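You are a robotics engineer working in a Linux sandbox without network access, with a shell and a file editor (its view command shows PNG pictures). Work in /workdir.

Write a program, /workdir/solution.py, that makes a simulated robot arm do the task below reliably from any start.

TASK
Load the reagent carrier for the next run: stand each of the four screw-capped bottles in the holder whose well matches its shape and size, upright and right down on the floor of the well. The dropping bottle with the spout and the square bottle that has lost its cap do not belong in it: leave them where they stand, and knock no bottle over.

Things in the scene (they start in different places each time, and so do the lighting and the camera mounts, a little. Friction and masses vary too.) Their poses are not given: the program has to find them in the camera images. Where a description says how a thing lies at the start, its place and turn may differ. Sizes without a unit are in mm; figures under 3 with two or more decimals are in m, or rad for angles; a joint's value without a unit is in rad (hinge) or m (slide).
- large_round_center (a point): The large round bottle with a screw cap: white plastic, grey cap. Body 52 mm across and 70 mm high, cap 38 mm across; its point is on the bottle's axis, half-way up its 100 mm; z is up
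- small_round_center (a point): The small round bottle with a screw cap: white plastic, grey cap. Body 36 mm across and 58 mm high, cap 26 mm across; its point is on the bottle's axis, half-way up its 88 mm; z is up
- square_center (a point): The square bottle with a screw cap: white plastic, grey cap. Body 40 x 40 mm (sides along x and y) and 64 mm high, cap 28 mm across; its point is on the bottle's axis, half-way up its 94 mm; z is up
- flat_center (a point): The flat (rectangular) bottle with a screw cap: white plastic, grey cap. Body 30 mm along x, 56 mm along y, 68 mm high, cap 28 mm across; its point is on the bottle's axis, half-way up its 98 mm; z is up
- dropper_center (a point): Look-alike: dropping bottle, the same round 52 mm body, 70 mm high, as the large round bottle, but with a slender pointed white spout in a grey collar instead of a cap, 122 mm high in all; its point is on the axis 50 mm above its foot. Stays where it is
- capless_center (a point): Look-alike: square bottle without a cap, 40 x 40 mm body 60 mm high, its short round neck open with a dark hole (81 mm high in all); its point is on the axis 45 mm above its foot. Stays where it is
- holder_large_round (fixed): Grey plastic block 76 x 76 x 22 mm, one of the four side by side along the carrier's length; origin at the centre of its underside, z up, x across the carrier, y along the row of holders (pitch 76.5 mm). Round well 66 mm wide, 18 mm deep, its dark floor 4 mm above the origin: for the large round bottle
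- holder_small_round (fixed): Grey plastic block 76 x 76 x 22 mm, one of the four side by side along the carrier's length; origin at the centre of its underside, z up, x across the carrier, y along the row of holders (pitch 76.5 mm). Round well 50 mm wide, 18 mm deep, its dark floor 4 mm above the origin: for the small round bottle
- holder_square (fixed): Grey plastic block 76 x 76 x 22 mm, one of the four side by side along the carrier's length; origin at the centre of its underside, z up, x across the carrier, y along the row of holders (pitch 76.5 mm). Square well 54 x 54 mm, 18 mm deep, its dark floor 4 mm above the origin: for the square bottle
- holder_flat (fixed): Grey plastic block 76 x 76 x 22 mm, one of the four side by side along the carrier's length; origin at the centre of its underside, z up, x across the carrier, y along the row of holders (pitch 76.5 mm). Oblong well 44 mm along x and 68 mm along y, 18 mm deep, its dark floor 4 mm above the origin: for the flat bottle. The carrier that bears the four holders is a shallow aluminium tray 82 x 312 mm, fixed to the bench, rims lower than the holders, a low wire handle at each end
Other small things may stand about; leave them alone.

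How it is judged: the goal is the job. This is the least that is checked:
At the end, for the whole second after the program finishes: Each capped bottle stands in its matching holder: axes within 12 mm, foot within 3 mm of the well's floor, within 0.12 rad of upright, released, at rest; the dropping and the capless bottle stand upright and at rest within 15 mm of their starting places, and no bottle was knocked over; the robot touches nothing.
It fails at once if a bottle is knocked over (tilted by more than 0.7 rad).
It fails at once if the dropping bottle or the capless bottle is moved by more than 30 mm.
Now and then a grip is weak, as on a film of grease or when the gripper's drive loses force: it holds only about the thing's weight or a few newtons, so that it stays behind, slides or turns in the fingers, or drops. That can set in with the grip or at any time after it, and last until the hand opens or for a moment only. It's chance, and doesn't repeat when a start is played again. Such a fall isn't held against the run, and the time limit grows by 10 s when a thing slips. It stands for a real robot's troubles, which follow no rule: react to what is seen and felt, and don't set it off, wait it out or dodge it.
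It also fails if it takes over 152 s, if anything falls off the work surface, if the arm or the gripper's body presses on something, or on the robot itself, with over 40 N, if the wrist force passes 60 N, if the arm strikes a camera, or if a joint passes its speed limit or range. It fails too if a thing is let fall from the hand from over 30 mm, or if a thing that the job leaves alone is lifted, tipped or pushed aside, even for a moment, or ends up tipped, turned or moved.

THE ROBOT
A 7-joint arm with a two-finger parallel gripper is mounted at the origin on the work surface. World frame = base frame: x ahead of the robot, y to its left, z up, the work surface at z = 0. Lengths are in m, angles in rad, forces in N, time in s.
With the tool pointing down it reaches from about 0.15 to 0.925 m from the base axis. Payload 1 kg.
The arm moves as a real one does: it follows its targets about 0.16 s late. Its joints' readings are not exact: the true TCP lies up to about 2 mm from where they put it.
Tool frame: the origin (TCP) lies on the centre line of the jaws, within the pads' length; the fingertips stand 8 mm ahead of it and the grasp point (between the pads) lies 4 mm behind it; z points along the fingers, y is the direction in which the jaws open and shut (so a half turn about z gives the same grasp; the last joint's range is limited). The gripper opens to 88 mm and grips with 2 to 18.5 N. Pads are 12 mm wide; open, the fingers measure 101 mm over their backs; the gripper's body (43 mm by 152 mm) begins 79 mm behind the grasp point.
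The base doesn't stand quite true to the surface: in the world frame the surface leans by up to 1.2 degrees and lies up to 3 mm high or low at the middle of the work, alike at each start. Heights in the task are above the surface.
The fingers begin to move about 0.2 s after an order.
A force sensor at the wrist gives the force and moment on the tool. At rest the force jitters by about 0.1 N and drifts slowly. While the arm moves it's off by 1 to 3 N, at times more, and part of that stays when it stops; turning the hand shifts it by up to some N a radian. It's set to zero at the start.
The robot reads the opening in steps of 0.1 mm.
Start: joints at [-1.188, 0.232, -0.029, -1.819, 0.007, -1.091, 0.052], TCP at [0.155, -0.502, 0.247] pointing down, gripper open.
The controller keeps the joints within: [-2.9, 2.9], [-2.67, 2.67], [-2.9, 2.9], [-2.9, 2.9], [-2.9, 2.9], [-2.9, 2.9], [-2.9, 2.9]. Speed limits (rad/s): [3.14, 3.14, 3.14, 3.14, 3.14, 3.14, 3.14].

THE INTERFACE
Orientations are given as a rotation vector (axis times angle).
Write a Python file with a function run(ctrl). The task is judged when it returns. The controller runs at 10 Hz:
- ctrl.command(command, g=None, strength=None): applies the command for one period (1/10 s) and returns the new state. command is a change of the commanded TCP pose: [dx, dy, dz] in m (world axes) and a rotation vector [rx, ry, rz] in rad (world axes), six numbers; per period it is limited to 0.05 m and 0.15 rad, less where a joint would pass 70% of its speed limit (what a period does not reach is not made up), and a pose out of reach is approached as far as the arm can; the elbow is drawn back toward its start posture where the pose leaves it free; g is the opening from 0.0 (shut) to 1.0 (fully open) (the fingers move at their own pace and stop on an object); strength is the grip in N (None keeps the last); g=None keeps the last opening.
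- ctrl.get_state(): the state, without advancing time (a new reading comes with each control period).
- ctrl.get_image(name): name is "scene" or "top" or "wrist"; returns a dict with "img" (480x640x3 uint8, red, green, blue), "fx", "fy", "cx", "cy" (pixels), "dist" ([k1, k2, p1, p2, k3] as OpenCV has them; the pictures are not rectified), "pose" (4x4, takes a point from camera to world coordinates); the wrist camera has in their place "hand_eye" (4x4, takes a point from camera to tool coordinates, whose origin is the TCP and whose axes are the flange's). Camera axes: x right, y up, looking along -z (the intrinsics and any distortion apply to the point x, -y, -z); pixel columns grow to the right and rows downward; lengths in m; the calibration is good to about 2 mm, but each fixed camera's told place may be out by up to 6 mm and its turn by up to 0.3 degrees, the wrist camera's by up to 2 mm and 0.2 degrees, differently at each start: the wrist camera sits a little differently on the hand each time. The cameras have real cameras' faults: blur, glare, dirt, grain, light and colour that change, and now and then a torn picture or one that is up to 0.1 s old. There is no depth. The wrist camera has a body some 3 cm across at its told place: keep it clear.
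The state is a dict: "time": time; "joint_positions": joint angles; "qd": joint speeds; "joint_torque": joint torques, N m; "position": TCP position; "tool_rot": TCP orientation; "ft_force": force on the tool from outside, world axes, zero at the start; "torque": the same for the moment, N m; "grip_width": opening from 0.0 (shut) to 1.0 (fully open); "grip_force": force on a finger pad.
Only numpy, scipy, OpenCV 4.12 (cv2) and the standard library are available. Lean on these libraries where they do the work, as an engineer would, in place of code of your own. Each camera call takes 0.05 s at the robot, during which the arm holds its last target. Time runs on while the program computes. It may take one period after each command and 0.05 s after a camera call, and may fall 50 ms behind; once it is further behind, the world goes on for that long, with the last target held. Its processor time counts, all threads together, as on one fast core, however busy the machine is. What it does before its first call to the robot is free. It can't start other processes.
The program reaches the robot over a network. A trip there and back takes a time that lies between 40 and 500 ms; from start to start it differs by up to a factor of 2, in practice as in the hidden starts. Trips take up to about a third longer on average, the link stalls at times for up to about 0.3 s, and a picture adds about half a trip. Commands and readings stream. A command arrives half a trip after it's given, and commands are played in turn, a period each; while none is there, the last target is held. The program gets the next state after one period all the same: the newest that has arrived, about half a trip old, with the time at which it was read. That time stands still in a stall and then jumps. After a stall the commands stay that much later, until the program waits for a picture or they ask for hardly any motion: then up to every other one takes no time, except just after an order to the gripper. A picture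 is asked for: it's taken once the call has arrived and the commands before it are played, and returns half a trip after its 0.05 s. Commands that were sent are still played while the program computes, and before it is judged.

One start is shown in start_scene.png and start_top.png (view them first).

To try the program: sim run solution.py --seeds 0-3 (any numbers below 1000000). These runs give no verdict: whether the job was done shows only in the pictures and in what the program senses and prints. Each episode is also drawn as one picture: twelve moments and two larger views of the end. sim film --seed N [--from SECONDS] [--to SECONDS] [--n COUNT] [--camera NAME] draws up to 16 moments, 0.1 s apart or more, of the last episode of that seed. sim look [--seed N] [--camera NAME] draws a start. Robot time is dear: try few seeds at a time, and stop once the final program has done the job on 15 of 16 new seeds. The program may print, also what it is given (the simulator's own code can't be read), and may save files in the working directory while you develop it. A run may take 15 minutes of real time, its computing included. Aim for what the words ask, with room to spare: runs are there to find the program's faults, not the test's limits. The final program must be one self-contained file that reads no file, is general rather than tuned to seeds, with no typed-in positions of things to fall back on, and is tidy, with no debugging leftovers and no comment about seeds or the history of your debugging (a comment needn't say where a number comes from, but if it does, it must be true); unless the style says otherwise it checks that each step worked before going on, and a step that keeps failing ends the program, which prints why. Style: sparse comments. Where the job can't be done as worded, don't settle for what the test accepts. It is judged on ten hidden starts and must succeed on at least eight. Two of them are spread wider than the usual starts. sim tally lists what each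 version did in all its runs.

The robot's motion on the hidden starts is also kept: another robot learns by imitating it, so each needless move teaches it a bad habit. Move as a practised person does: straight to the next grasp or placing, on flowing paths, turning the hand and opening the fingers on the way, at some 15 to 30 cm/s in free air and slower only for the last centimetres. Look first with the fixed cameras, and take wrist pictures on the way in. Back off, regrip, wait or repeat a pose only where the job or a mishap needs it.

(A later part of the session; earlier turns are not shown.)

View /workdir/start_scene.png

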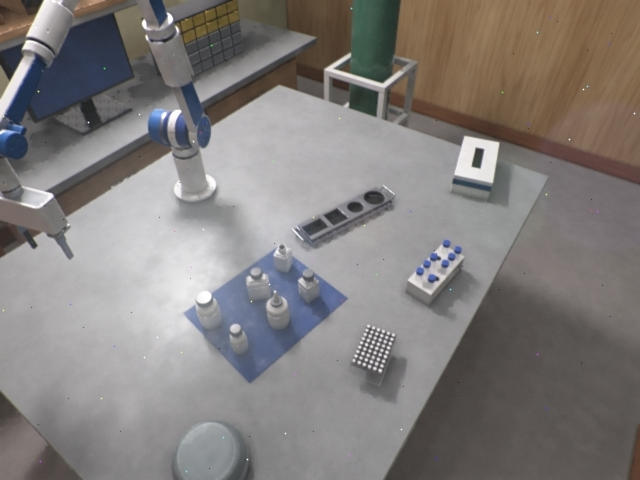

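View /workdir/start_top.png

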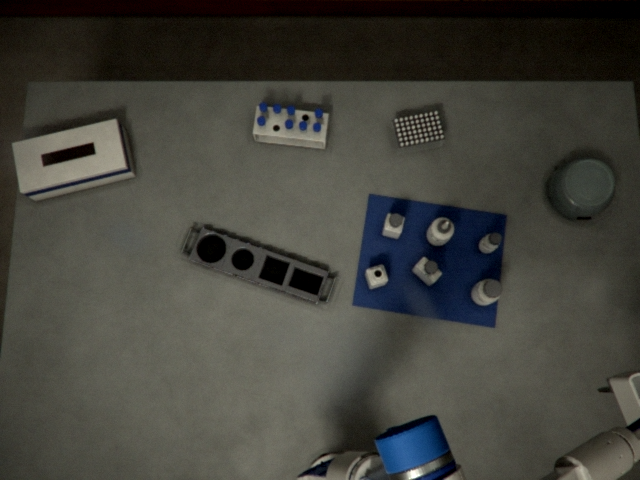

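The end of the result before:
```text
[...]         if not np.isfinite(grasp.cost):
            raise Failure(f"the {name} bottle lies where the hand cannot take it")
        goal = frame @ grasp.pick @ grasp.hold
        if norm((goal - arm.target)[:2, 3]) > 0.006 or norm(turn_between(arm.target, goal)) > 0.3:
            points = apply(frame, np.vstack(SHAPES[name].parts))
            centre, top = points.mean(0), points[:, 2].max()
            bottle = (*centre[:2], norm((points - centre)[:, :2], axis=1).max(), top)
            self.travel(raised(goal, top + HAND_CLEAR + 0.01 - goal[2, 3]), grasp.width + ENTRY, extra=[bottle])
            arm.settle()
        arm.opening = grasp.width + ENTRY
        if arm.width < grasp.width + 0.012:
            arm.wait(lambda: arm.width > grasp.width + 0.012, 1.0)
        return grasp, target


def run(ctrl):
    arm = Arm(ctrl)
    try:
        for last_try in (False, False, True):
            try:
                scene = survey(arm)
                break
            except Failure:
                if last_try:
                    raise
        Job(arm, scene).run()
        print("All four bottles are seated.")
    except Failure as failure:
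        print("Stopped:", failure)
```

```bash
cd /workdir && sed -n 326,660p solution.py
```

```bash
cd /workdir && sed -n 660,985p solution.py
```

```bash
cd /workdir && sim run solution.py --seeds 600-607
```

```text
    for i, (name, shape) in enumerate(SHAPES.items()):
        for j, spot in enumerate(spots):
            yaws = np.arange(0, shape.period - 1e-6, np.pi / 10) if shape.period else [0.0]
            fits = [(*match_silhouette(top, camera, evidence[0], name, pose(spot, yaw * UP), 6), yaw)
                    for yaw in yaws]
            score, shift, yaw = max(fits, key=lambda fit: fit[0])
            place = top.ground(camera, top.project(camera, spot[None] + 0.045 * UP) + shift, 0.045)[0] * [1, 1, 0]
            side, _ = match_silhouette(views[1], cameras[1], evidence[1], name, pose(place, yaw * UP), 4)
            scores[i, j] = score + 0.3 * side
            places[i, j] = place[0], place[1], yaw
    rows, cols = linear_sum_assignment(scores, maximize=True)
    return dict(zip(SHAPES, places[rows, cols]))


# ---------------------------------------------------------------- scene estimate

def box(xs, ys, zs):
    return np.array([(x, y, z) for x in xs for y in ys for z in zs])


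def hand_mask(view, camera, margin=0.002):
    """Pixels of a wrist picture that the gripper may cover."""
    mask = np.zeros(view.grey.shape, np.uint8)
    if view.tool is not None:
        inner = view.opening / 2 - margin
        for side in (-1, 1):
            for part in (box((-0.009, 0.009), (inner, inner + 0.012), (0.011, -0.045)),
                         box((-0.015, 0.015), (inner, inner + 0.018), (-0.042, -0.08)),
                         box((-0.022, 0.024), (inner, inner + 0.05), (-0.072, -0.085))):
                fill(mask, view.project(camera, apply(view.tool, part * [1, side, 1])))
        mask[-15:] = 1
    return mask


class Scene:
    """Joint Gaussian estimate of bottles, carrier, bench plane and camera errors, fitted to edges."""

    def __init__(self, carrier, slots, mat):
        self.slots, self.mat = slots, mat
        self.middle = (carrier[:2] + mat[:, :2].mean(0)) / 2
        fixed = [0.004] * 3 + [0.003] * 3
        spreads = {"bench": [0.002, 0.012, 0.012], "carrier": [0.012, 0.012, 0.05],
                   "top": fixed, "scene": fixed, "wrist": [0.0012] * 3 + [0.002] * 3, "arm": [0.001] * 3,
                   **{name: [1.0] * 3 for name in SHAPES}}
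        ends = np.cumsum([len(s) for s in spreads.values()])
        self.at = {key: np.arange(end - len(s), end) for (key, s), end in zip(spreads.items(), ends)}
        self.cov = np.diag(np.concatenate(list(spreads.values())) ** 2)
        self.x = np.zeros(ends[-1])
        self.x[self.at["carrier"]] = carrier
        self.base = {}
        self.certainty = dict.fromkeys(TWINS, 0.0)

    def __getitem__(self, key):
        return self.x[self.at[key]]

    def reset(self, key, value, cov):
        i = self.at[key]
        self.x[i] = value
        self.cov[i, :] = self.cov[:, i] = 0
        self.cov[np.ix_(i, i)] = cov

    def stand(self, name, place, base=0.0):
        """Note that a bottle stands at (x, y, yaw), base above the bench."""
        self.reset(name, place, np.diag(np.square([0.008, 0.008, 0.2 if SHAPES[name].period else 2e-4])))
        self.base[name] = base

    def loosen(self, key, shift, turn):
        """Add doubt about a thing's place, so that the next picture outweighs the earlier ones."""
        i = self.at[key]
        self.cov[i, i] += np.square([shift, shift, turn if key == "carrier" or SHAPES[key].period else 0])

    def on_bench(self, x, y, yaw, height=0.0):
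        z, sx, sy = self["bench"]
        T = pose([x, y, z + sx * (x - self.middle[0]) + sy * (y - self.middle[1]) + height], [sy, -sx, 0])
        return T @ spin(yaw)

    def frame(self, key):
        return self.on_bench(*self[key], self.base.get(key, 0.0))

    def well(self, name):
        """Frame at the centre of a well's floor."""
        return self.frame("carrier") @ pose([0, self.slots[name], FLOOR])

    def camera(self, view):
        error = self[view.name]
        T = view.mount @ pose(error[:3], error[3:])
        return T if view.tool is None else pose(self["arm"]) @ view.tool @ T

    def pixels(self, view, key, points):
        return view.project(self.camera(view), apply(self.frame(key), points))

    def jacobian(self, view, key, points, normals):
        """Change of each point's place along its normal with the state."""
        camera, frame = self.camera(view), self.frame(key)
        world = apply(frame, points)
        g = normal_rate(view, camera, world, normals)
        lever = world - frame[:3, 3]
        rise = g[:, 2:] * np.c_[np.ones(len(g)), world[:, :2] - self.middle]
        J = np.zeros((len(g), len(self.x)))
        J[:, self.at[key]] = np.c_[g[:, :2], np.cross(lever, g)[:, 2]]
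        J[:, self.at["bench"]] = rise - np.c_[np.zeros(len(g)), g[:, :2] * points[:, 2:]]
        J[:, self.at[view.name]] = -np.c_[g @ camera[:3, :3], np.cross(world - camera[:3, 3], g) @ camera[:3, :3]]
        if view.tool is not None:
            J[:, self.at["arm"]] = -g
        return J

    def contours(self, view, keys, hidden):
        """For each thing in keys: image to search, and its visible edge points, pixels and normals."""
        camera = self.camera(view)
        step = 5 if view.name == "wrist" else 2
        cover = np.zeros(view.grey.shape, np.uint8)
        for name in self.base:
            for part in SHAPES[name].parts:
                fill(cover, view.project(camera, apply(self.frame(name), part)))
        cover |= hidden
        off_mat = np.ones_like(cover)
        fill(off_mat, view.project(camera, np.array([self.on_bench(x, y, 0)[:3, 3] for x, y, _ in self.mat])), 0)
        for key in keys:
            frame = self.frame(key)
            if key == "carrier":
                parts = [ring(*WELLS[name], RIM / MM, 48) + [0, slot, 0] for name, slot in self.slots.items()]
            else:
                parts = SHAPES[key].parts
            points, pixels, normals = map(np.vstack, zip(*(outline(view, camera, frame, p, step) for p in parts)))
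            keep = free(cover, pixels + 2 * normals) & free(cover, pixels + (step + 2) * normals)
            if key == "carrier":
                keep &= free(cover, pixels - step * normals)
            else:
                keep &= free(hidden, pixels - 2 * normals) & free(off_mat, pixels + step * normals)
            if keep.sum() >= 6:
                yield key, view.grey if key == "carrier" else view.blue, points[keep], pixels[keep], normals[keep]

    def update(self, view, keys, held=(), rounds=4):
        """Refine the estimate with one picture; returns for each thing the share of its edges found."""
        if view.tool is not None:
            self.reset("arm", 0, np.eye(3) * 0.001 ** 2 + np.outer(view.velocity, view.velocity) * 0.07 ** 2)
        hidden = hand_mask(view, self.camera(view))
        for part in held:
            fill(hidden, view.project(self.camera(view), apply(view.tool, part)))
        prior, information, cov = self.x.copy(), inv(self.cov), self.cov
        found = {}
        for k in range(rounds):
            A, b = information.copy(), information @ (prior - self.x)
            for key, image, points, pixels, normals in self.contours(view, keys, hidden):
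                J = self.jacobian(view, key, points, normals)
                doubt = np.sqrt(((J @ self.cov) * J).sum(1)) * 0.12 ** (k / (rounds - 1))
                reach = np.minimum(2.5 * doubt + 2.5, 24)
                offset, slope = find_edges(image, pixels, normals, reach)
                clear = np.clip(slope / (0.6 * np.quantile(slope, 0.8) + 0.5), 0, 1) ** 2
                weight = clear / (1 + (offset / (doubt + 1)) ** 2) * min(1, 20 / len(points))
                A += J.T @ (J * weight[:, None])
                b += J.T @ (weight * offset)
                found[key] = np.mean((np.abs(offset) < 2) & (clear > 0.1))
            cov = inv(A)
            self.x += cov @ b
        misfits = {key: share for key, share in found.items() if share < 0.5}
        if misfits:
            self.x = prior
            return {**self.update(view, [key for key in found if key not in misfits], held, rounds), **misfits}
        self.cov = cov
        return found

    def check_twin(self, views, name):
        """Weigh whether a bottle and its look-alike are named the right way round; swap them if not."""
        pair = name, TWINS[name]
        self.certainty[name] += sum(
            (1 if shape == at else -1) * top_contrast(view, self.camera(view), shape, self.frame(at))
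            for view in views for shape in pair for at in pair)
        if self.certainty[name] >= 0:
            return True
        self.certainty[name] *= -1
        a, b = (self.at[key] for key in pair)
        order = np.arange(len(self.x))
        order[a], order[b] = b, a
        self.x, self.cov = self.x[order], self.cov[np.ix_(order, order)]
        return False


# ---------------------------------------------------------------- a bottle in any pose

class Sight:
    """A picture in which one bottle is sought; the hand and the other bottles are masked."""

    def __init__(self, scene, view, name, mask_others=True):
        self.view, self.name, self.camera = view, name, scene.camera(view)
        self.hidden = hand_mask(view, self.camera, margin=0.0)
        for other in set(scene.base) - {name} if mask_others else ():
            for part in SHAPES[other].parts:
                fill(self.hidden, scene.pixels(view, other, part * [1.1, 1.1, 1]))

    def silhouette(self, frame):
        """Outline of body and cap, without what the nearer hides of the farther."""
        step = 6 if self.view.name == "wrist" else 2
        parts = sorted(SHAPES[self.name].parts,
                       key=lambda part: norm(apply(frame, part.mean(0)) - self.camera[:3, 3]))
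        near, far = (outline(self.view, self.camera, frame, part, step) for part in parts)
        shown = outside(far[1], near) > 1
        lines = [near, [a[shown] for a in far]]
        if frame[:3, 2] @ (self.camera[:3, 3] - frame[:3, 3]) > SHAPES[self.name].height + 0.05:
            lid = outline(self.view, self.camera, frame, SHAPES[self.name].parts[1][-24:], step)
            lines.append([a[outside(lid[1], near) < -2] for a in lid])
        return [np.vstack(a) for a in zip(*lines)]

    def visible(self, frame):
        points, pixels, normals = self.silhouette(frame)
        keep = free(self.hidden, pixels)
        return apply(frame, points[keep]), pixels[keep], normals[keep]

    def support(self, frame):
        """How well the outline follows edges in the picture, from about 0 to 1."""
        _, pixels, normals = self.visible(frame)
        if len(pixels) < 12:
            return 0.0
        tangents = normals[:, ::-1] * [1, -1]
        probes = pixels[:, None] + np.linspace(-1.5, 1.5, 3)[:, None] * normals[:, None]
        across, along = (((sample(self.view.tones, probes + d[:, None])
                           - sample(self.view.tones, probes - d[:, None])) ** 2).sum(2) for d in (normals, tangents))
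        return np.mean(((across - along) / (across + along + (2 * self.view.grain) ** 2)).max(1))

    def plausible(self, frame):
        """Whether the body is in view, light and not blue, and if lying, lighter than the cap."""
        shape = SHAPES[self.name]
        heights = np.r_[np.linspace(0.2, 0.9, 6) * shape.body, shape.height - np.array([0.006, 0.011])]
        pixels = self.view.project(self.camera, apply(frame, np.outer(heights, UP)))
        grey, blueness = (sample(image, pixels[None])[0] for image in (self.view.grey, self.view.blueness))
        body = np.median(grey[:6])
        return (free(self.hidden, pixels).sum() >= 4 and body > 0.45 * self.view.brightness
                and np.median(blueness[:6]) < 0.25 and (frame[2, 2] > 0.6 or grey[6:].mean() < 0.97 * body))

    def rank(self, frames, shifts, blur):
        """The frames, each moved by its best shift, in order of how well they match the edges."""
        field = self.view.edge_field(blur) * (1 - self.hidden[::2, ::2, None])
        field[[0, -1]] = field[:, [0, -1]] = 0
        scored = []
        for frame in frames:
            _, pixels, normals = self.silhouette(frame)
            centre = apply(frame, 0.045 * UP)
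            moves = self.view.project(self.camera, centre + shifts) - self.view.project(self.camera, centre[None])
            nx, ny = normals.T
            doubled = np.c_[nx * nx - ny * ny, 2 * nx * ny].ravel() / len(pixels)
            scores = sample(field, (moves[:, None] + pixels) / 2).reshape(len(shifts), -1) @ doubled
            scored.append((scores.max(), pose(shifts[scores.argmax()]) @ frame))
        return [frame for _, frame in sorted(scored, key=lambda s: -s[0])]


def fit_pose(sights, frame, spread, rounds=4):
    """Fit a bottle's frame to edges; spread is the doubt in shift and turn along its own axes."""
    pivot = pose(0.045 * UP)
    frame, total = frame @ pivot, np.zeros(6)
    for k in range(rounds):
        A = np.diag(1 / np.square(spread))
        b = -A @ total
        for sight in sights:
            world, pixels, normals = sight.visible(frame @ inv(pivot))
            if len(world) < 8:
                continue
            g = normal_rate(sight.view, sight.camera, world, normals)
            J = np.c_[g @ frame[:3, :3], np.cross(world - frame[:3, 3], g) @ frame[:3, :3]]
            reach = 2.5 + (7 if sight.view.name == "wrist" else 2) * 0.5 ** k
            offset, slope = find_edges(sight.view.tones, pixels, normals, reach)
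            weight = slope ** 2 / (slope ** 2 + (2 * sight.view.grain) ** 2) / (1 + (2.5 * offset / reach) ** 2)
            weight *= min(1, 20 / len(world))
            A += J.T @ (J * weight[:, None])
            b += J.T @ (weight * offset)
        step = np.linalg.solve(A, b)
        frame, total = frame @ pose(step[:3], step[3:]), total + step
    return frame @ inv(pivot)


def resting_frames(name, centre, base):
    """The ways a bottle can stand or lie with its middle over centre."""
    shape = SHAPES[name]
    for yaw in np.arange(0, shape.period - 1e-6, np.pi / 8) if shape.period else [0]:
        yield pose([*centre, base], yaw * UP)
    for roll in (0, 1) if shape.size[0] != shape.size[1] else (0,):
        lying = pose([0, 0, 0], [0, np.pi / 2, 0]) @ pose(-0.045 * UP, roll * np.pi / 2 * UP)
        for yaw in np.arange(24) * np.pi / 12:
            yield pose([*centre, base + shape.size[roll] / 2], yaw * UP) @ lying


def search_bottle(scene, views, name, centre, tiles):
    """Score and pose of the best match for a bottle on a square of 6 cm tiles about centre."""
    sights = [Sight(scene, view, name) for view in views]
    wrist = sights[0]
    frames = []
    for tile in product(np.arange(-tiles, tiles + 1) * 0.06, repeat=2):
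        spot = centre[:2] + tile
        x, y, _ = apply(inv(scene.frame("carrier")), np.r_[spot, 0])
        for base in (0, RIM) if abs(x) < 0.08 and abs(y) < 0.2 else (0,):
            frames += resting_frames(name, spot, scene.on_bench(*spot, 0, base)[2, 3])
    grid = np.arange(-0.03, 0.031, 0.004)
    ranked = wrist.rank(frames, box(grid, grid, [0]), 2.5)
    ranked = [frame for frame in ranked[:300] if wrist.plausible(frame)][:8 + 6 * tiles]
    spread = [0.008] * 3 + [0.2, 0.2, 0.3 if SHAPES[name].period else 1e-4]
    best = -1.0, None
    for frame in ranked:
        for _ in range(2):
            frame = fit_pose(sights, frame, spread)
        score = 0.75 * wrist.support(frame) + 0.25 * sights[1].support(frame)
        if score > best[0] and wrist.plausible(frame):
            best = score, frame
    return best


def held_pose(scene, view, name, held):
    """Frame of the bottle in the tool as the wrist picture shows it, and the support for that."""
    sight = Sight(scene, view, name, mask_others=False)
    tool = pose(scene["arm"]) @ view.tool
    sideways = abs(held[1, 0]) > 0.7
    spread = [2e-4, 0.002, 0.002, 0.03, 1e-4, 1e-4] if sideways else [0.002, 2e-4, 0.002, 1e-4, 0.03, 1e-4]

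    def best_fit(frames):
        fits = [fit_pose([sight], frame, spread, 3) for frame in frames]
        return max(((sight.support(frame), frame) for frame in fits), key=lambda fit: fit[0])

    score, frame = best_fit([tool @ held])
    slid = [held @ pose(-slide * UP) for slide in np.arange(-0.009, 0.05, 0.003)]
    shifts = np.outer(np.arange(-2, 3) * 0.0015, tool[:3, 0])
    for turns, count in (([0], 1), (np.arange(-0.72, 0.73, 0.06), 8)):
        frames = [tool @ pose([0, 0, 0], [0, turn, 0]) @ h for turn in turns for h in slid]
        other = best_fit(sight.rank(frames, shifts, 2.0)[:count])
        if other[0] > score + 0.06:
            score, frame = other
        if score > GOOD_FIT:
            break
    return inv(tool) @ frame, score


def survey(arm):
    """Build the scene estimate from the fixed cameras."""
    views = [arm.look("top"), arm.look("scene")]
    mat = find_mat(views[0])
    scene = Scene(*find_carrier(views, mat), mat)
    fits = [scene.update(view, ["carrier"]).get("carrier", 0) for view in views]
    for name, place in find_bottles(views, [scene.camera(view) for view in views], mat).items():
```

```text
    for name, place in find_bottles(views, [scene.camera(view) for view in views], mat).items():
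        scene.stand(name, place)
    fits += [sum(sorted(scene.update(view, SHAPES).values())[-4:]) / 4 for view in views]
    if min(fits) < 0.5 or np.mean(fits) < 0.75:
        raise Failure("the fixed cameras disagree")
    for name in TWINS:
        scene.check_twin(views, name)
    for name in SHAPES:
        scene.loosen(name, 0.001, 0.06)
    scene.loosen("carrier", 0.001, 0.008)
    return scene


# ---------------------------------------------------------------- arm

TICK = 0.1
STROKE = 0.088
GRIP = 18.0
SPEED, CLIMB, ACCEL = 0.26, 0.21, 0.9
TURN_SPEED, TURN_ACCEL = 1.1, 3.5
JOINT_SPEED = 2.0  # a little faster, and the controller cuts commands short


def ramp(distance, speed, accel):
    """Duration of a smooth move, and its progress from 0 to 1 as a function of time."""
    rise = max(min(speed / accel, np.sqrt(abs(distance) / accel)) * 1.25, 1e-3)
    cruise = max(abs(distance) / speed, rise)

    def covered(t):
        u = np.clip(t / rise, 0, 1)
        return rise * (u / 2 - np.sin(np.pi * u) / (2 * np.pi)) + np.maximum(t - rise, 0)

    return rise + cruise, lambda t: (covered(t) - covered(t - cruise)) / cruise


def pace(distance, speed, turn):
    """The slower of the ramps for a shift and a turn."""
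    return max(ramp(distance, speed, ACCEL), ramp(turn, TURN_SPEED, TURN_ACCEL), key=lambda r: r[0])


def turn_between(start, goal):
    return Rotation.from_matrix(goal[:3, :3] @ start[:3, :3].T).as_rotvec()


def blend(start, goal, shares):
    """Poses at the given shares of the way from start to goal."""
    poses = np.tile(np.eye(4), (len(shares), 1, 1))
    poses[:, :3, :3] = Rotation.from_rotvec(np.outer(shares, turn_between(start, goal))).as_matrix() @ start[:3, :3]
    poses[:, :3, 3] = start[:3, 3] + np.outer(shares, (goal - start)[:3, 3])
    return poses


def raised(frame, height):
    return pose(height * UP) @ frame


class Arm:
    """Streams poses to the controller; target is the commanded pose, tool the measured one."""

    def __init__(self, ctrl):
        self.ctrl = ctrl
        self.state = ctrl.get_state()
        self.target = self.tool
        self.velocity = np.zeros(3)
        self.opening = STROKE
        self.settling = False

    @property
    def tool(self):
        return pose(self.state["position"], self.state["tool_rot"])

    @property
    def width(self):
        return self.state["grip_width"] * STROKE

    @property
    def push(self):
        return self.state["ft_force"][2]

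    def read(self, state):
        dt = state["time"] - self.state["time"]
        if dt > 0.01:
            self.velocity = (np.array(state["position"]) - self.state["position"]) / dt
        self.state = state

    def step(self, target=None):
        target = self.target if target is None else target
        change = np.r_[(target - self.target)[:3, 3], turn_between(self.target, target)]
        self.target = target
        self.read(self.ctrl.command(change, g=min(self.opening / STROKE, 1.0), strength=GRIP))

    def wait(self, condition, seconds):
        for _ in range(round(seconds / TICK)):
            self.step()
            if condition():
                return True
        return False

    def follow(self, poses, watch=None):
        """Run through poses; False if watch() called for a stop."""
        for target in poses:
            self.step(target)
            if watch and watch():
                return False
            if np.abs(self.state["qd"]).max() > JOINT_SPEED and not self.settling:
                self.settle()
        return True

    def line(self, goal, speed, watch=None):
        """Vertical move; any turn or sideways correction is done in its first part."""
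        duration, progress = pace(norm((goal - self.target)[:3, 3]), speed, 2.5 * norm(turn_between(self.target, goal)))
        n = int(np.ceil(duration / TICK))
        shares = progress(np.arange(1, n + 1) * duration / n)
        poses = blend(self.target, goal, np.minimum(shares * 2.5, 1))
        poses[:, 2, 3] = self.target[2, 3] + shares * (goal - self.target)[2, 3]
        return self.follow(poses, watch)

    def ease(self):
        """Take back the part of a descent that the arm has not made yet."""
        self.step(raised(self.target, max((self.tool - self.target)[2, 3] - 0.0015, 0)))

    def astray(self, shift, turn):
        return norm((self.tool - self.target)[:2, 3]) > shift or norm(turn_between(self.tool, self.target)) > turn

    def settle(self):
        """Come to rest, and make up any motion the controller cut short."""
        goal, self.settling = self.target, True
        for _ in range(4):
            self.wait(lambda: norm(self.velocity) < 0.004 and np.abs(self.state["qd"]).max() < 0.1, 1.0)
            if not self.astray(0.003, 0.02) and abs((self.tool - goal)[2, 3]) < 0.004:
                self.settling = False
                return
            self.target = self.tool
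            self.follow(blend(self.target, goal, np.linspace(0.1, 1, 10)))
        raise Failure("the arm does not reach the pose it needs")

    def look(self, name):
        shot = self.ctrl.get_image(name)
        self.read(self.ctrl.get_state())
        if name == "wrist" and self.astray(0.007, 0.06):
            self.settle()
            shot = self.ctrl.get_image(name)
            self.read(self.ctrl.get_state())
        return View(name, shot, self.tool if name == "wrist" else None, self.velocity, self.width)


# ---------------------------------------------------------------- planning

HAND_CLEAR, LOAD_CLEAR = 0.015, 0.025
CRUISE = 0.105  # above small things on the bench, which are not tracked
ENTRY, RELEASE = 0.024, 0.016  # spare opening of the jaws
HAND_DOWN = pose(np.zeros(3), [np.pi, 0, 0])


def radius(name):
    shape = SHAPES[name]
    return np.hypot(*shape.size) / 2 - 0.0015 if shape.period else shape.size[0] / 2


def hand_points(opening):
    """Points on the fingers, the gripper's body, the camera and the wrist, in the tool's frame."""
    sides = np.array([-1, 1])
    return np.vstack([box((-0.006, 0.006), sides * (opening / 2 + 0.007), (0.008, -0.015, -0.04)),
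                      box((-0.012, 0.012), sides * (opening / 2 + 0.014), (-0.05, -0.075)),
                      box((-0.022, 0, 0.022), np.linspace(-0.076, 0.076, 9), (-0.083, -0.12)),
                      box((0.055, 0.088), (-0.03, 0.003), (-0.122, -0.155)),
                      box((-0.04, 0.04), (-0.04, 0.04), (-0.18,))])


def spread_over(poses, points):
    return points @ poses[:, :3, :3].transpose(0, 2, 1) + poses[:, None, :3, 3]


def gaps(points, obstacles):
    """Sideways and upward gaps from points to upright (x, y, radius, top) cylinders."""
    o = np.reshape(obstacles, (-1, 4))
    return norm(points[..., None, :2] - o[:, :2], axis=-1) - o[:, 2], points[..., None, 2] - o[:, 3]


def arc(start, goal, lowest, slowdown):
    """Poses of a flowing path up, across and down that keeps the TCP above lowest(poses)."""
    distance, turn = norm((goal - start)[:2, 3]), norm(turn_between(start, goal))
    across, progress = pace(distance, SPEED, turn)
    t = np.linspace(0, across, 50)
    shares = progress(t)
    floor = lowest(blend(start, goal, shares))
    floor[np.minimum(shares, 1 - shares) * (distance + 0.04 * turn) < 0.002] = -np.inf
    z0, z1 = start[2, 3], goal[2, 3]
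    top = max(floor.max() + 0.004, z0, z1 + min(0.025, 0.15 * distance))
    rising, up = ramp(top - z0, CLIMB, ACCEL)
    sinking, down = ramp(top - z1, np.clip(1.5 * (top - z1) / across, 0.1, CLIMB) if top == z0 else CLIMB, ACCEL)

    def height(time, total):
        return top - (top - z0) * (1 - up(time)) - (top - z1) * (1 - down(total - time))

    delays = np.arange(0, 5, 0.05)
    lead = next(d for d in delays if np.all(height(t + d, 99) >= floor) and d + across >= rising)
    total = next(end for end in lead + across + 0.15 + delays
                 if np.all(height(t + lead, end) >= floor - 1e-6) and end >= sinking)
    n = int(np.ceil(slowdown * total / TICK))
    time = np.arange(1, n + 1) * total / n
    poses = blend(start, goal, progress(time - lead))
    poses[:, 2, 3] = height(time, total)
    return poses


def lean(tools):
    return np.arccos(np.clip(-tools[..., 2, 2], -1, 1))


def heading(tools):
    """Yaw of the hand as given by its jaw axis, taken within half a turn of its bearing, and that twist."""
    bearing = np.arctan2(tools[..., 1, 3], tools[..., 0, 3])
    twist = wrap(np.arctan2(tools[..., 0, 1], -tools[..., 1, 1]) - bearing)
    return bearing + twist, twist


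# hold: the tool in the bottle's frame; pick, put: turns of that frame that leave the bottle looking the same.
Grasp = namedtuple("Grasp", "cost hold width pick put")


def choose_grasp(name, frame, target, hand, room):
    """The grasp from frame to target with little turning and leaning, and room for the hand at both."""
    shape = SHAPES[name]
    spins = np.array([spin(a) for a in np.arange(0, 2 * np.pi - 1e-6, shape.period or np.pi / 12)])
    if tilt(frame) < 0.15:
        holds = [(max(0.046, shape.body - 0.016), 0)]
    else:
        holds = list(product((0.044, 0.032, shape.body - 0.012), np.radians(np.arange(-75, 76, 15))))

    def rate(tools, opening):
        yaw, twist = heading(tools)
        space = room(tools, opening)
        outward = (tools[:, :2, 2] * tools[:, :2, 3]).sum(1) / norm(tools[:, :2, 3], axis=1)
        stretched = np.maximum(outward - 0.4, 0)  # fingers in line with the forearm: the wrist is singular
        cost = (0.2 * np.abs(twist) + 150 * np.maximum(0.018 - space, 0) + 2 * lean(tools) ** 2
                + 8 * np.abs(tools[:, 2, 1]) + 10 * stretched)
        return yaw, np.where((np.abs(twist) < 2.3) & (lean(tools) < 1.35) & (space > 0), cost, np.inf)

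    options = []
    for quarter, (height, slant) in product(range(len(set(shape.size))), holds):
        width = shape.size[1 - quarter]
        hold = pose(height * UP, quarter * np.pi / 2 * UP) @ pose(np.zeros(3), [0, slant, 0]) @ HAND_DOWN
        picks, pick_cost = rate(frame @ spins @ hold, width + ENTRY)
        puts, put_cost = rate(target @ spins @ hold, width + RELEASE)
        swing = np.abs(picks[:, None] - puts)
        cost = (pick_cost + 0.5 * np.abs(picks - heading(hand)[0]))[:, None] + put_cost + 0.6 * swing
        cost[swing > 2.6] = np.inf
        i, j = np.unravel_index(cost.argmin(), cost.shape)
        options.append(Grasp(cost[i, j] + 30 * abs(height - holds[0][0]), hold, width, spins[i], spins[j]))
    return min(options, key=lambda grasp: grasp.cost)


# ---------------------------------------------------------------- the job

class Mishap(Exception):
    """The bottle is out of the hand and has to be looked for, first near the given frame."""

    def __init__(self, reason, near):
        super().__init__(reason)
        self.near = near


class Job:
    def __init__(self, arm, scene):
        self.arm, self.scene = arm, scene
        self.on_mat = set(SHAPES)
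        self.homes = {name: scene.frame(name) for name in WELLS}
        self.fallen = False
        self.held = None  # the bottle's frame in the tool's
        self.width = 0.0  # the opening with which it is held

    def run(self):
        for name in self.order():
            self.load(name)
        for _ in range(3):
            self.arm.line(raised(self.arm.target, 0.085), CLIMB)
            upset = self.inspect() if self.fallen else []
            if not upset:
                return
            for name in upset:
                self.lift_from_scene(name)
                self.load(name, self.scene.well(name))
        raise Failure("the bottles do not stay in their wells")

    def inspect(self):
        """Look the carrier over after a fall; returns the bottles that are not seated."""
        arm, scene = self.arm, self.scene
        self.fallen = False
        yaw = scene["carrier"][2]
        yaw -= np.pi * np.round(heading(scene.frame("carrier") @ HAND_DOWN)[1] / np.pi)
        self.travel(scene.on_bench(*scene["carrier"][:2], yaw, 0.25) @ pose([-0.04, 0, 0]) @ HAND_DOWN, STROKE)
        arm.settle()
        view = arm.look("wrist")
        return [name for name in WELLS if not self.seated(name, self.sighted(name, view, scene.well(name)))]

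    def sighted(self, name, view, frame):
        """The bottle's frame if the picture shows it standing about there, else None."""
        sight = Sight(self.scene, view, name, mask_others=False)
        seen = fit_pose([sight], frame, [0.003] * 3 + [0.02, 0.02, 0.08 if SHAPES[name].period else 1e-4])
        return seen if sight.support(seen) > 0.45 else None

    def load(self, name, near=None):
        """Put one bottle in its well, finding and gripping it anew after a mishap."""
        for _ in range(6):
            try:
                if near is None:
                    frame, grasp = self.approach(name)
                    target = self.scene.well(name)
                else:
                    frame = self.locate(name, near)
                    if self.seated(name, frame):
                        break
                    grasp, target = self.approach_again(name, frame)
                self.take(name, frame, grasp)
                near = self.deliver(name, frame, grasp, target)
                if self.seated(name, near):
                    break
            except Mishap as mishap:
                print(f"{name} bottle: {mishap}")
                near = mishap.near
                self.lift_from_scene(name)
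        else:
            raise Failure(f"the {name} bottle could not be seated in six tries")
        self.scene.stand(name, (*self.scene.well(name)[:2, 3], self.scene["carrier"][2]), FLOOR)
```

```text
seed 600: ran (38.16 s, 1.11 s of it while the program computed)
  peaks (forces smoothed over 0.04 s; joint_speed as a share of its limit): {'wrist_N': 14.18, 'joint_speed': 0.41}
  printed:
    small bottle: the grip went weak while lifting
    All four bottles are seated.
seed 601: ran (40.24 s, 1.64 s of it while the program computed)
  peaks (forces smoothed over 0.04 s; joint_speed as a share of its limit): {'wrist_N': 12.99, 'joint_speed': 0.45}
  printed:
    flat bottle: the grip went weak while lifting
    All four bottles are seated.
seed 602: ran (34.73 s, 1.34 s of it while the program computed)
  peaks (forces smoothed over 0.04 s; joint_speed as a share of its limit): {'wrist_N': 15.14, 'joint_speed': 0.23}
  printed:
    All four bottles are seated.
seed 603: ran (40.19 s, 1.51 s of it while the program computed)
  peaks (forces smoothed over 0.04 s; joint_speed as a share of its limit): {'wrist_N': 13.05, 'joint_speed': 0.29}
  printed:
    square bottle: the grip went weak while lifting
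    square bottle: the grip went weak while lifting
    All four bottles are seated.
seed 604: ran (35.53 s, 0.94 s of it while the program computed)
  peaks (forces smoothed over 0.04 s; joint_speed as a share of its limit): {'wrist_N': 12.18, 'joint_speed': 0.29}
  printed:
    All four bottles are seated.
seed 605: ran (36.66 s, 1.12 s of it while the program computed)
  peaks (forces smoothed over 0.04 s; joint_speed as a share of its limit): {'wrist_N': 13.45, 'joint_speed': 0.44}
  printed:
    All four bottles are seated.
seed 606: ran (34.82 s, 0.68 s of it while the program computed)
  peaks (forces smoothed over 0.04 s; joint_speed as a share of its limit): {'wrist_N': 13.45, 'joint_speed': 0.4}
  printed:
    All four bottles are seated.
seed 607: ran (37.35 s, 0.71 s of it while the program computed)
  peaks (forces smoothed over 0.04 s; joint_speed as a share of its limit): {'wrist_N': 11.41, 'joint_speed': 0.24}
  printed:
    square bottle: the grip went weak while lifting
    All four bottles are seated.
seed 600 drawn, picture: /workdir/pics/film_119_600.png
seed 601 drawn, picture: /workdir/pics/film_119_601.png
seed 602 drawn, picture: /workdir/pics/film_119_602.png
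seed 603 drawn, picture: /workdir/pics/film_119_603.png
seed 604 drawn, picture: /workdir/pics/film_119_604.png
seed 605 drawn, picture: /workdir/pics/film_119_605.png
seed 606 drawn, picture: /workdir/pics/film_119_606.png
seed 607 drawn, picture: /workdir/pics/film_119_607.png
8 run
```

```bash
cd /workdir && cat ends.py; python3 ends.py 600 601 602 603 && cp m.png m1.png; python3 ends.py 604 605 606 607 && cp m.png m2.png
```

View /workdir/m1.png

View /workdir/m2.png

```text
import cv2,sys,glob,numpy as np
I=[]
for s in sys.argv[1:]:
    f=sorted(glob.glob(f'pics/film_*_{s}.png'),key=lambda f:int(f.split('_')[1]))[-1];i=cv2.imread(f)
    a=np.hstack([cv2.resize(i[675:,:600],(400,300),interpolation=cv2.INTER_AREA),i[750:1050,680:1160]]);cv2.putText(a,s,(5,40),0,.8,(0,0,255),2);I.append(a)
cv2.imwrite('m.png',np.vstack([np.hstack(I[i:i+2]) for i in range(0,len(I),2)]))
```

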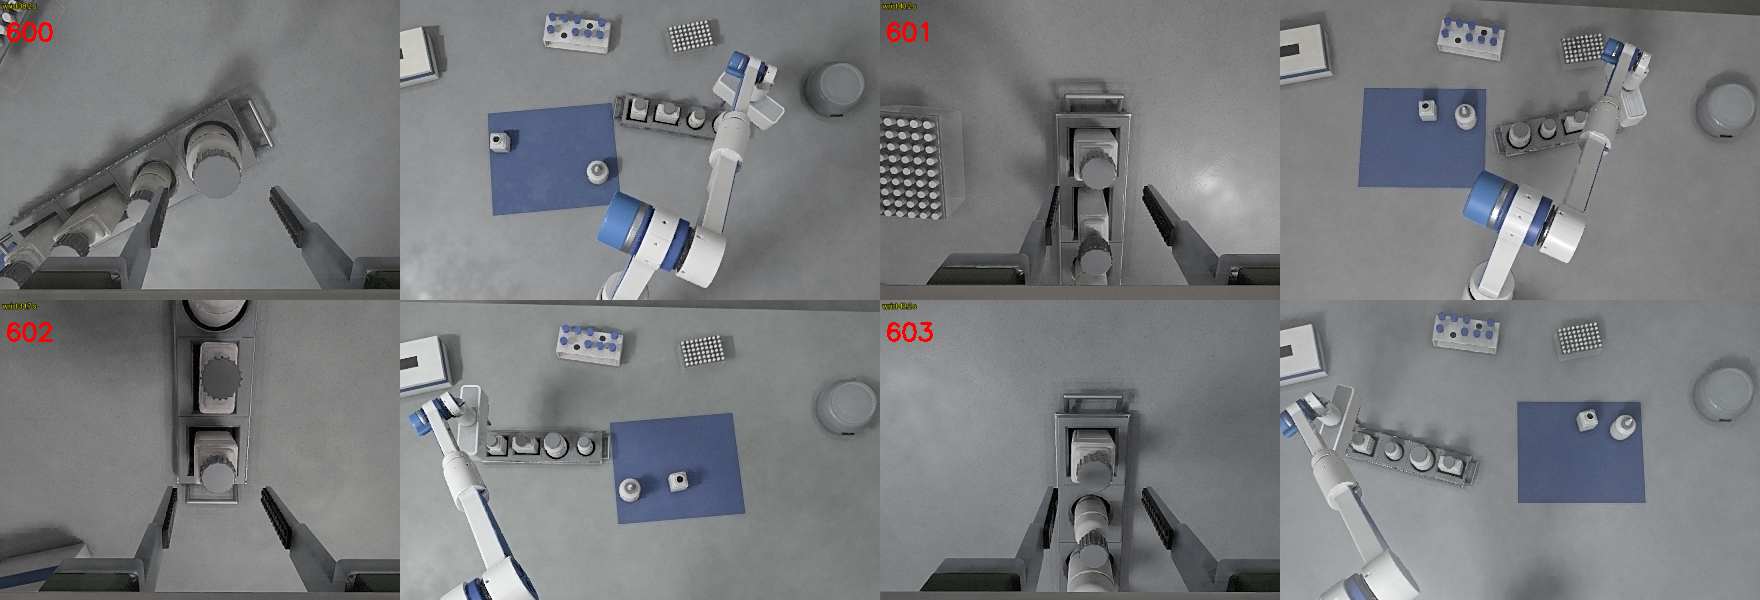

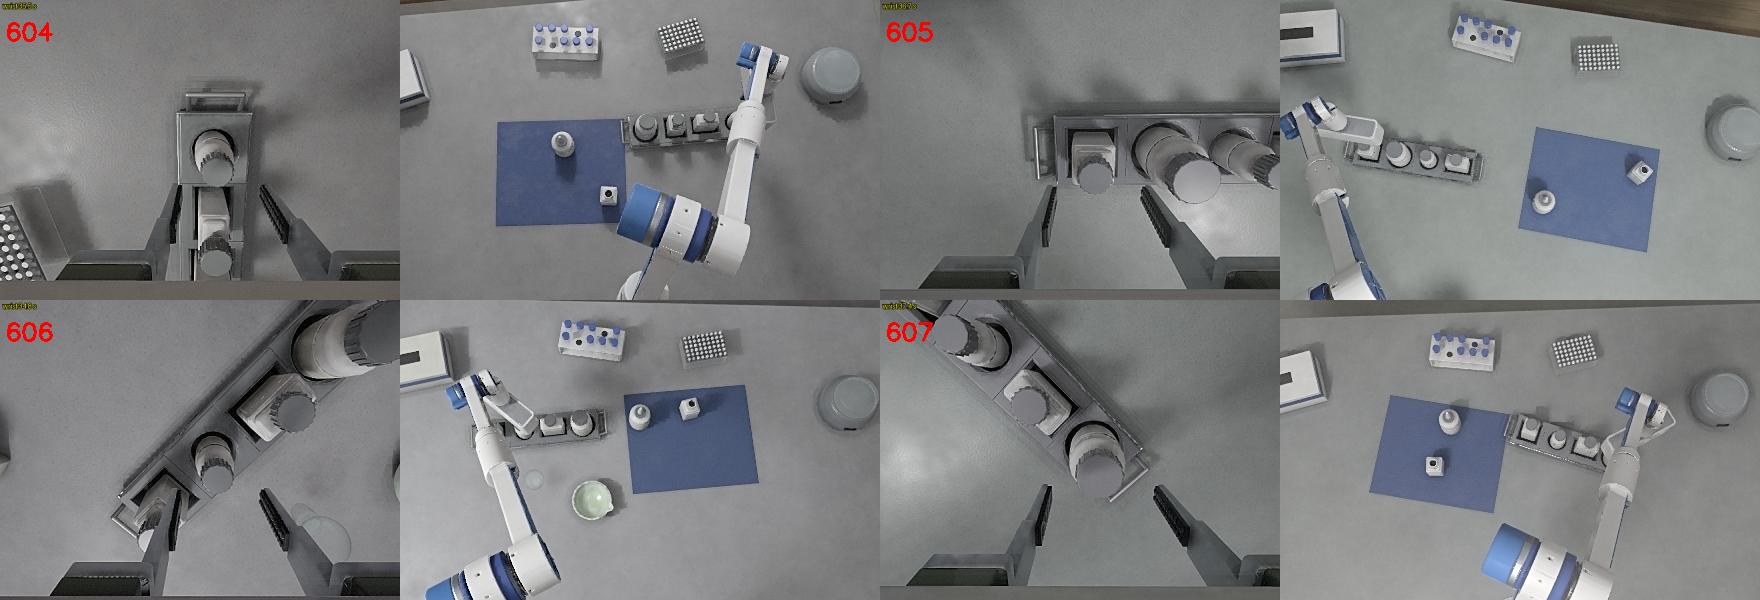

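```bash
cd /workdir && sim run solution.py --seeds 608-615; python3 ends.py 608 609 610 611 && cp m.png m1.png; python3 ends.py 612 613 614 615 && cp m.png m2.png
```

View /workdir/m1.png

View /workdir/m2.png

```text
seed 608: ran (34.21 s, 1.32 s of it while the program computed)
  peaks (forces smoothed over 0.04 s; joint_speed as a share of its limit): {'wrist_N': 12.76, 'joint_speed': 0.33}
  printed:
    All four bottles are seated.
seed 609: ran (37.19 s, 1.44 s of it while the program computed)
  peaks (forces smoothed over 0.04 s; joint_speed as a share of its limit): {'wrist_N': 11.19, 'joint_speed': 0.45}
  printed:
    All four bottles are seated.
seed 610: ran (38.71 s, 1.18 s of it while the program computed)
  peaks (forces smoothed over 0.04 s; joint_speed as a share of its limit): {'wrist_N': 12.07, 'joint_speed': 0.48}
  printed:
    small bottle: the grip went weak while lifting
    All four bottles are seated.
seed 611: ran (39.76 s, 1.3 s of it while the program computed)
  peaks (forces smoothed over 0.04 s; joint_speed as a share of its limit): {'wrist_N': 13.56, 'joint_speed': 0.34}
  printed:
    All four bottles are seated.
seed 612: ran (36.24 s, 1.07 s of it while the program computed)
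  peaks (forces smoothed over 0.04 s; joint_speed as a share of its limit): {'wrist_N': 18.45, 'joint_speed': 0.46}
  printed:
    All four bottles are seated.
seed 613: ran (35.83 s, 0.81 s of it while the program computed)
  peaks (forces smoothed over 0.04 s; joint_speed as a share of its limit): {'wrist_N': 10.57, 'joint_speed': 0.36}
  printed:
    All four bottles are seated.
seed 614: ran (39.59 s, 1.48 s of it while the program computed)
  peaks (forces smoothed over 0.04 s; joint_speed as a share of its limit): {'wrist_N': 18.55, 'joint_speed': 0.3}
  printed:
    square bottle: the grip went weak while lifting
    square bottle: the grip went weak while lifting
    All four bottles are seated.
seed 615: ran (38.89 s, 0.85 s of it while the program computed)
  peaks (forces smoothed over 0.04 s; joint_speed as a share of its limit): {'wrist_N': 14.21, 'joint_speed': 0.28}
  printed:
    small bottle: the grip went weak while lifting
    All four bottles are seated.
seed 608 drawn, picture: /workdir/pics/film_127_608.png
seed 609 drawn, picture: /workdir/pics/film_127_609.png
seed 610 drawn, picture: /workdir/pics/film_127_610.png
seed 611 drawn, picture: /workdir/pics/film_127_611.png
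seed 612 drawn, picture: /workdir/pics/film_127_612.png
seed 613 drawn, picture: /workdir/pics/film_127_613.png
seed 614 drawn, picture: /workdir/pics/film_127_614.png
seed 615 drawn, picture: /workdir/pics/film_127_615.png
8 run
```

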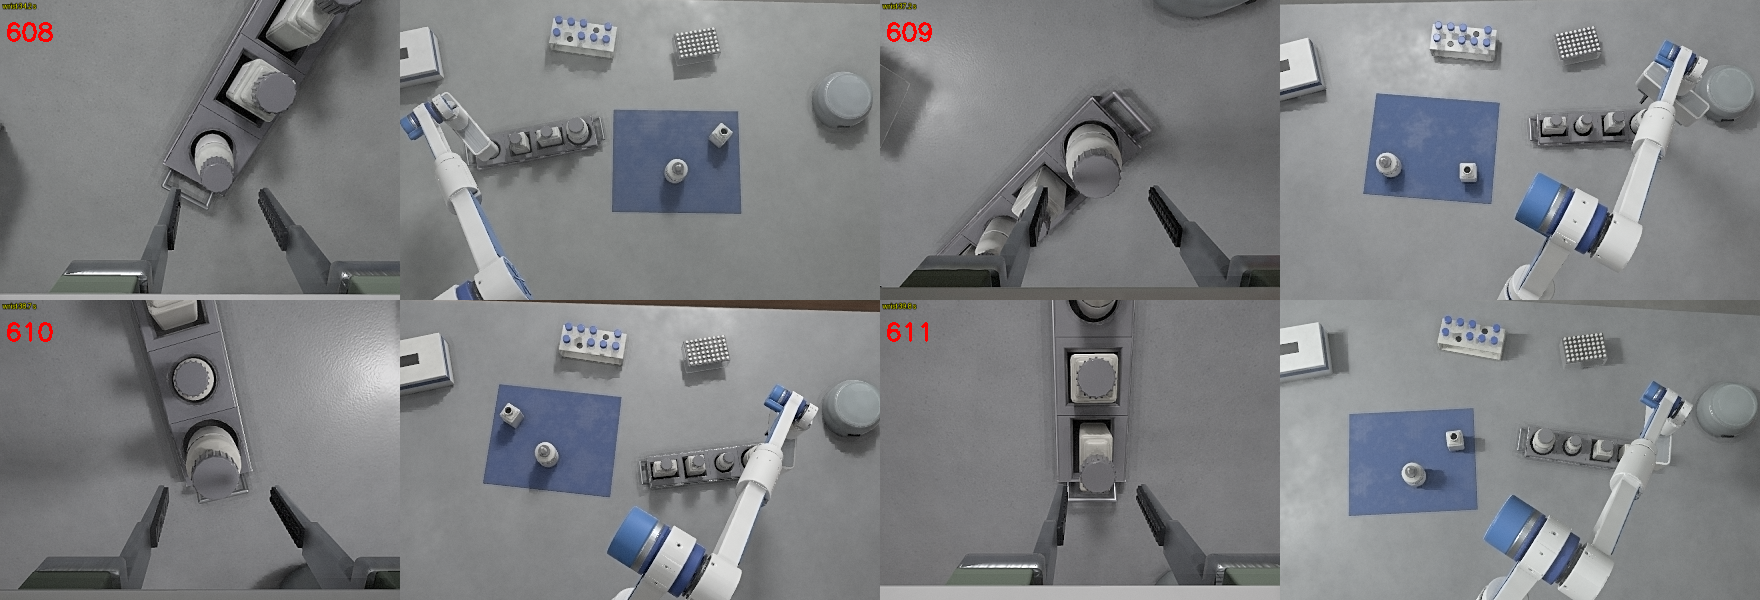

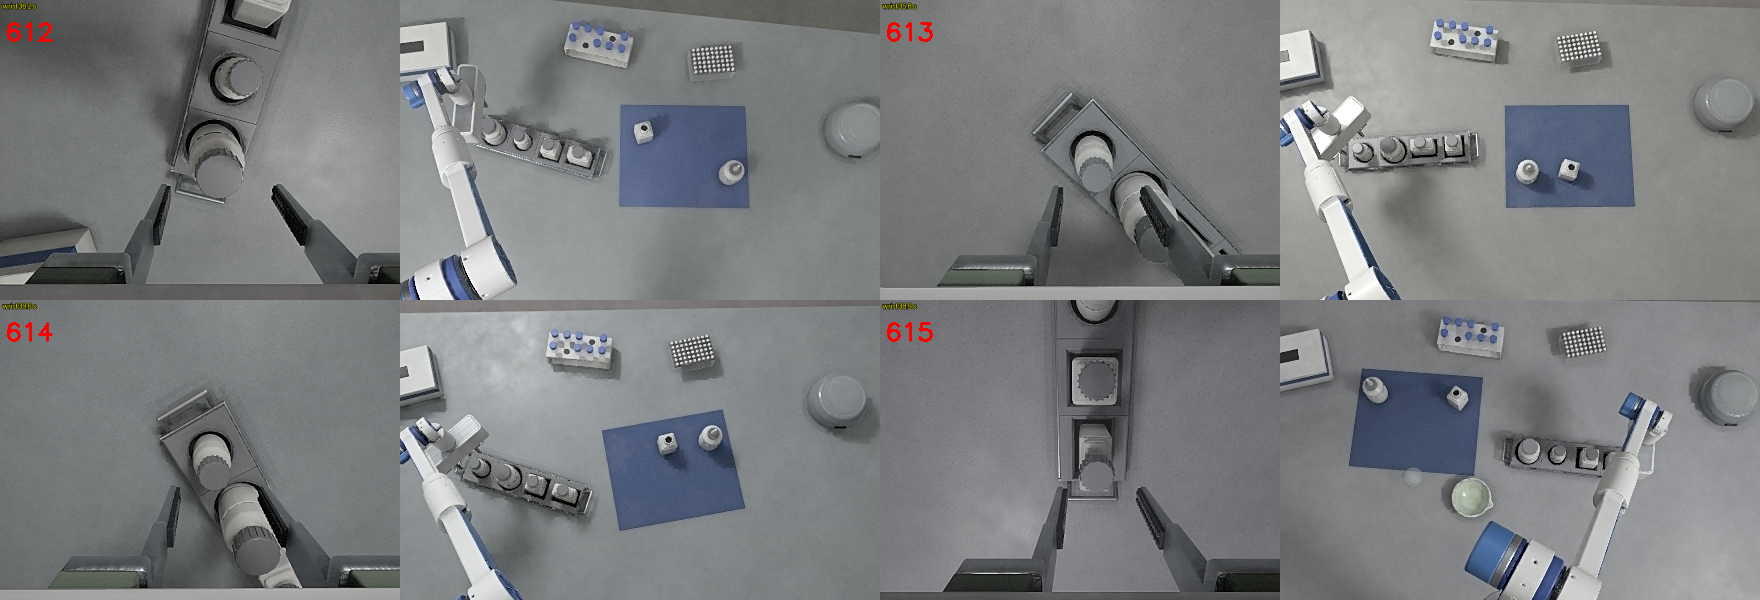

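View /workdir/pics/film_127_614.png

```bash
cd /workdir && sim tally | tail -40; python3 -m pyflakes solution.py 2>&1 | head
```

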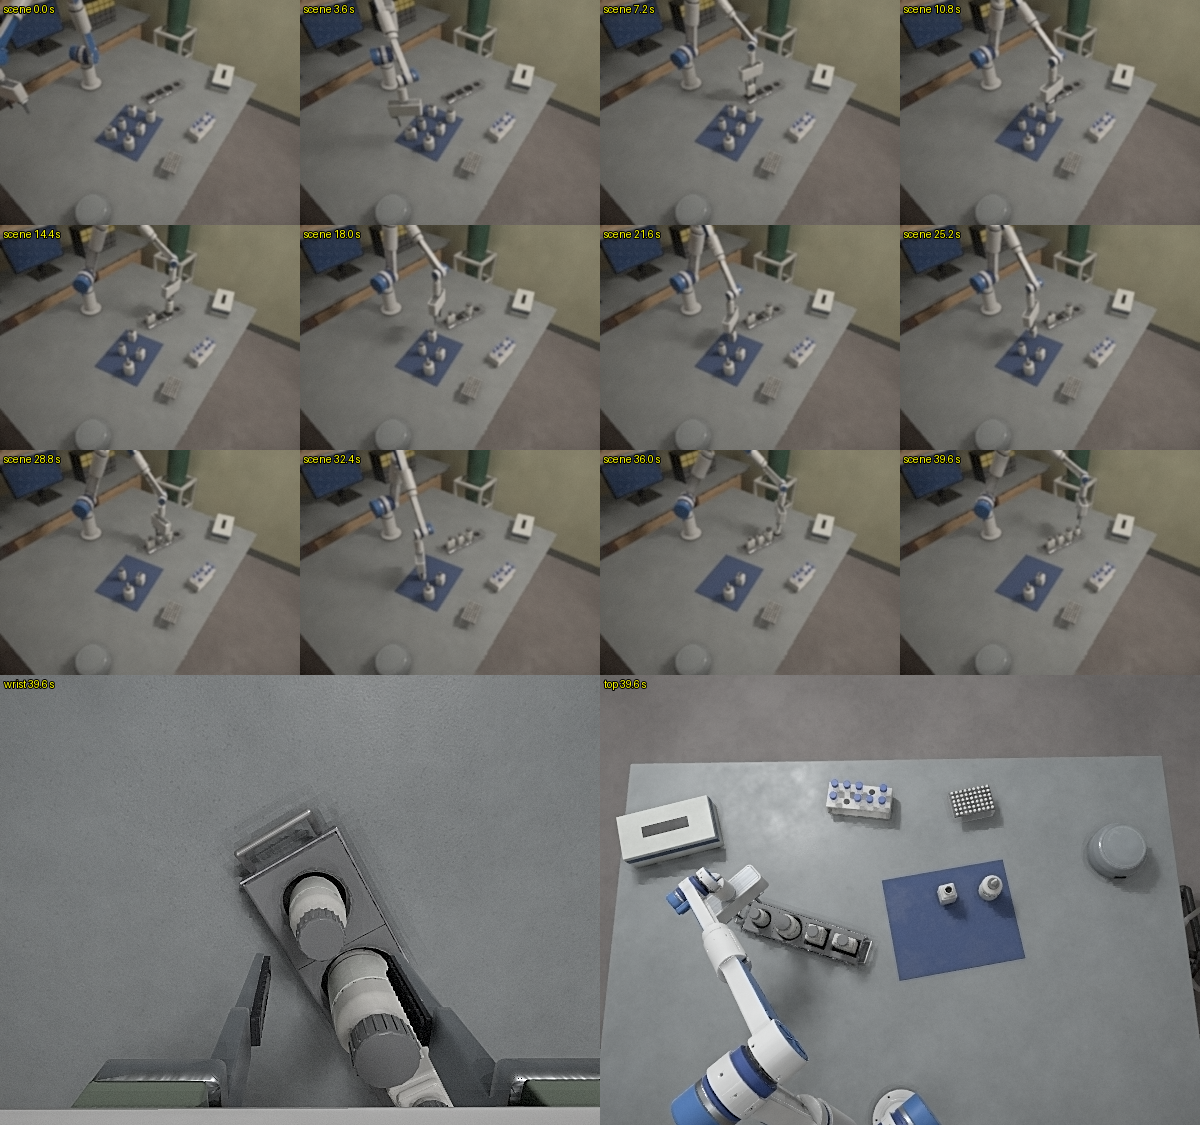

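```text
versions 1-6: 29 runs
version 7, dev.py: 2 runs, on seeds 10,12; peak wrist force 30 N, highest fall 115 mm, largest shift of a thing to be left alone 0 mm
version 8, dev.py: 2 runs, on seeds 10,12; peak wrist force 14 N, highest fall 99 mm, largest shift of a thing to be left alone 2 mm
version 9, probe.py: 43 runs, on seeds 100-139,201,203,402; peak wrist force 0 N, highest fall 0 mm, largest shift of a thing to be left alone 0 mm
version 10, dev.py: 1 runs, on seeds 13; peak wrist force 37 N, highest fall 0 mm, largest shift of a thing to be left alone 0 mm
version 11, solution.py: 4 runs, on seeds 200-203; peak wrist force 17 N, highest fall 7 mm, largest shift of a thing to be left alone 0 mm
version 12, solution.py: 8 runs, on seeds 300-307; peak wrist force 17 N, highest fall 0 mm, largest shift of a thing to be left alone 0 mm
version 13, dev.py: 1 runs, on seeds 305; peak wrist force 10 N, highest fall 0 mm, largest shift of a thing to be left alone 0 mm
version 14, solution.py: 8 runs, on seeds 400-407; peak wrist force 18 N, highest fall 0 mm, largest shift of a thing to be left alone 0 mm
version 15, solution.py: 9 runs, on seeds 402,500-507; peak wrist force 56 N, highest fall 1 mm, largest shift of a thing to be left alone 0 mm
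version 16, dev.py: 2 runs, on seeds 502,506; peak wrist force 20 N, highest fall 5 mm, largest shift of a thing to be left alone 0 mm
version 17, dev.py: 2 runs, on seeds 501,506; peak wrist force 20 N, highest fall 27 mm, largest shift of a thing to be left alone 0 mm
version 18, solution.py as it stands: 16 runs, on seeds 600-615; peak wrist force 19 N, highest fall 9 mm, largest shift of a thing to be left alone 0 mm
```

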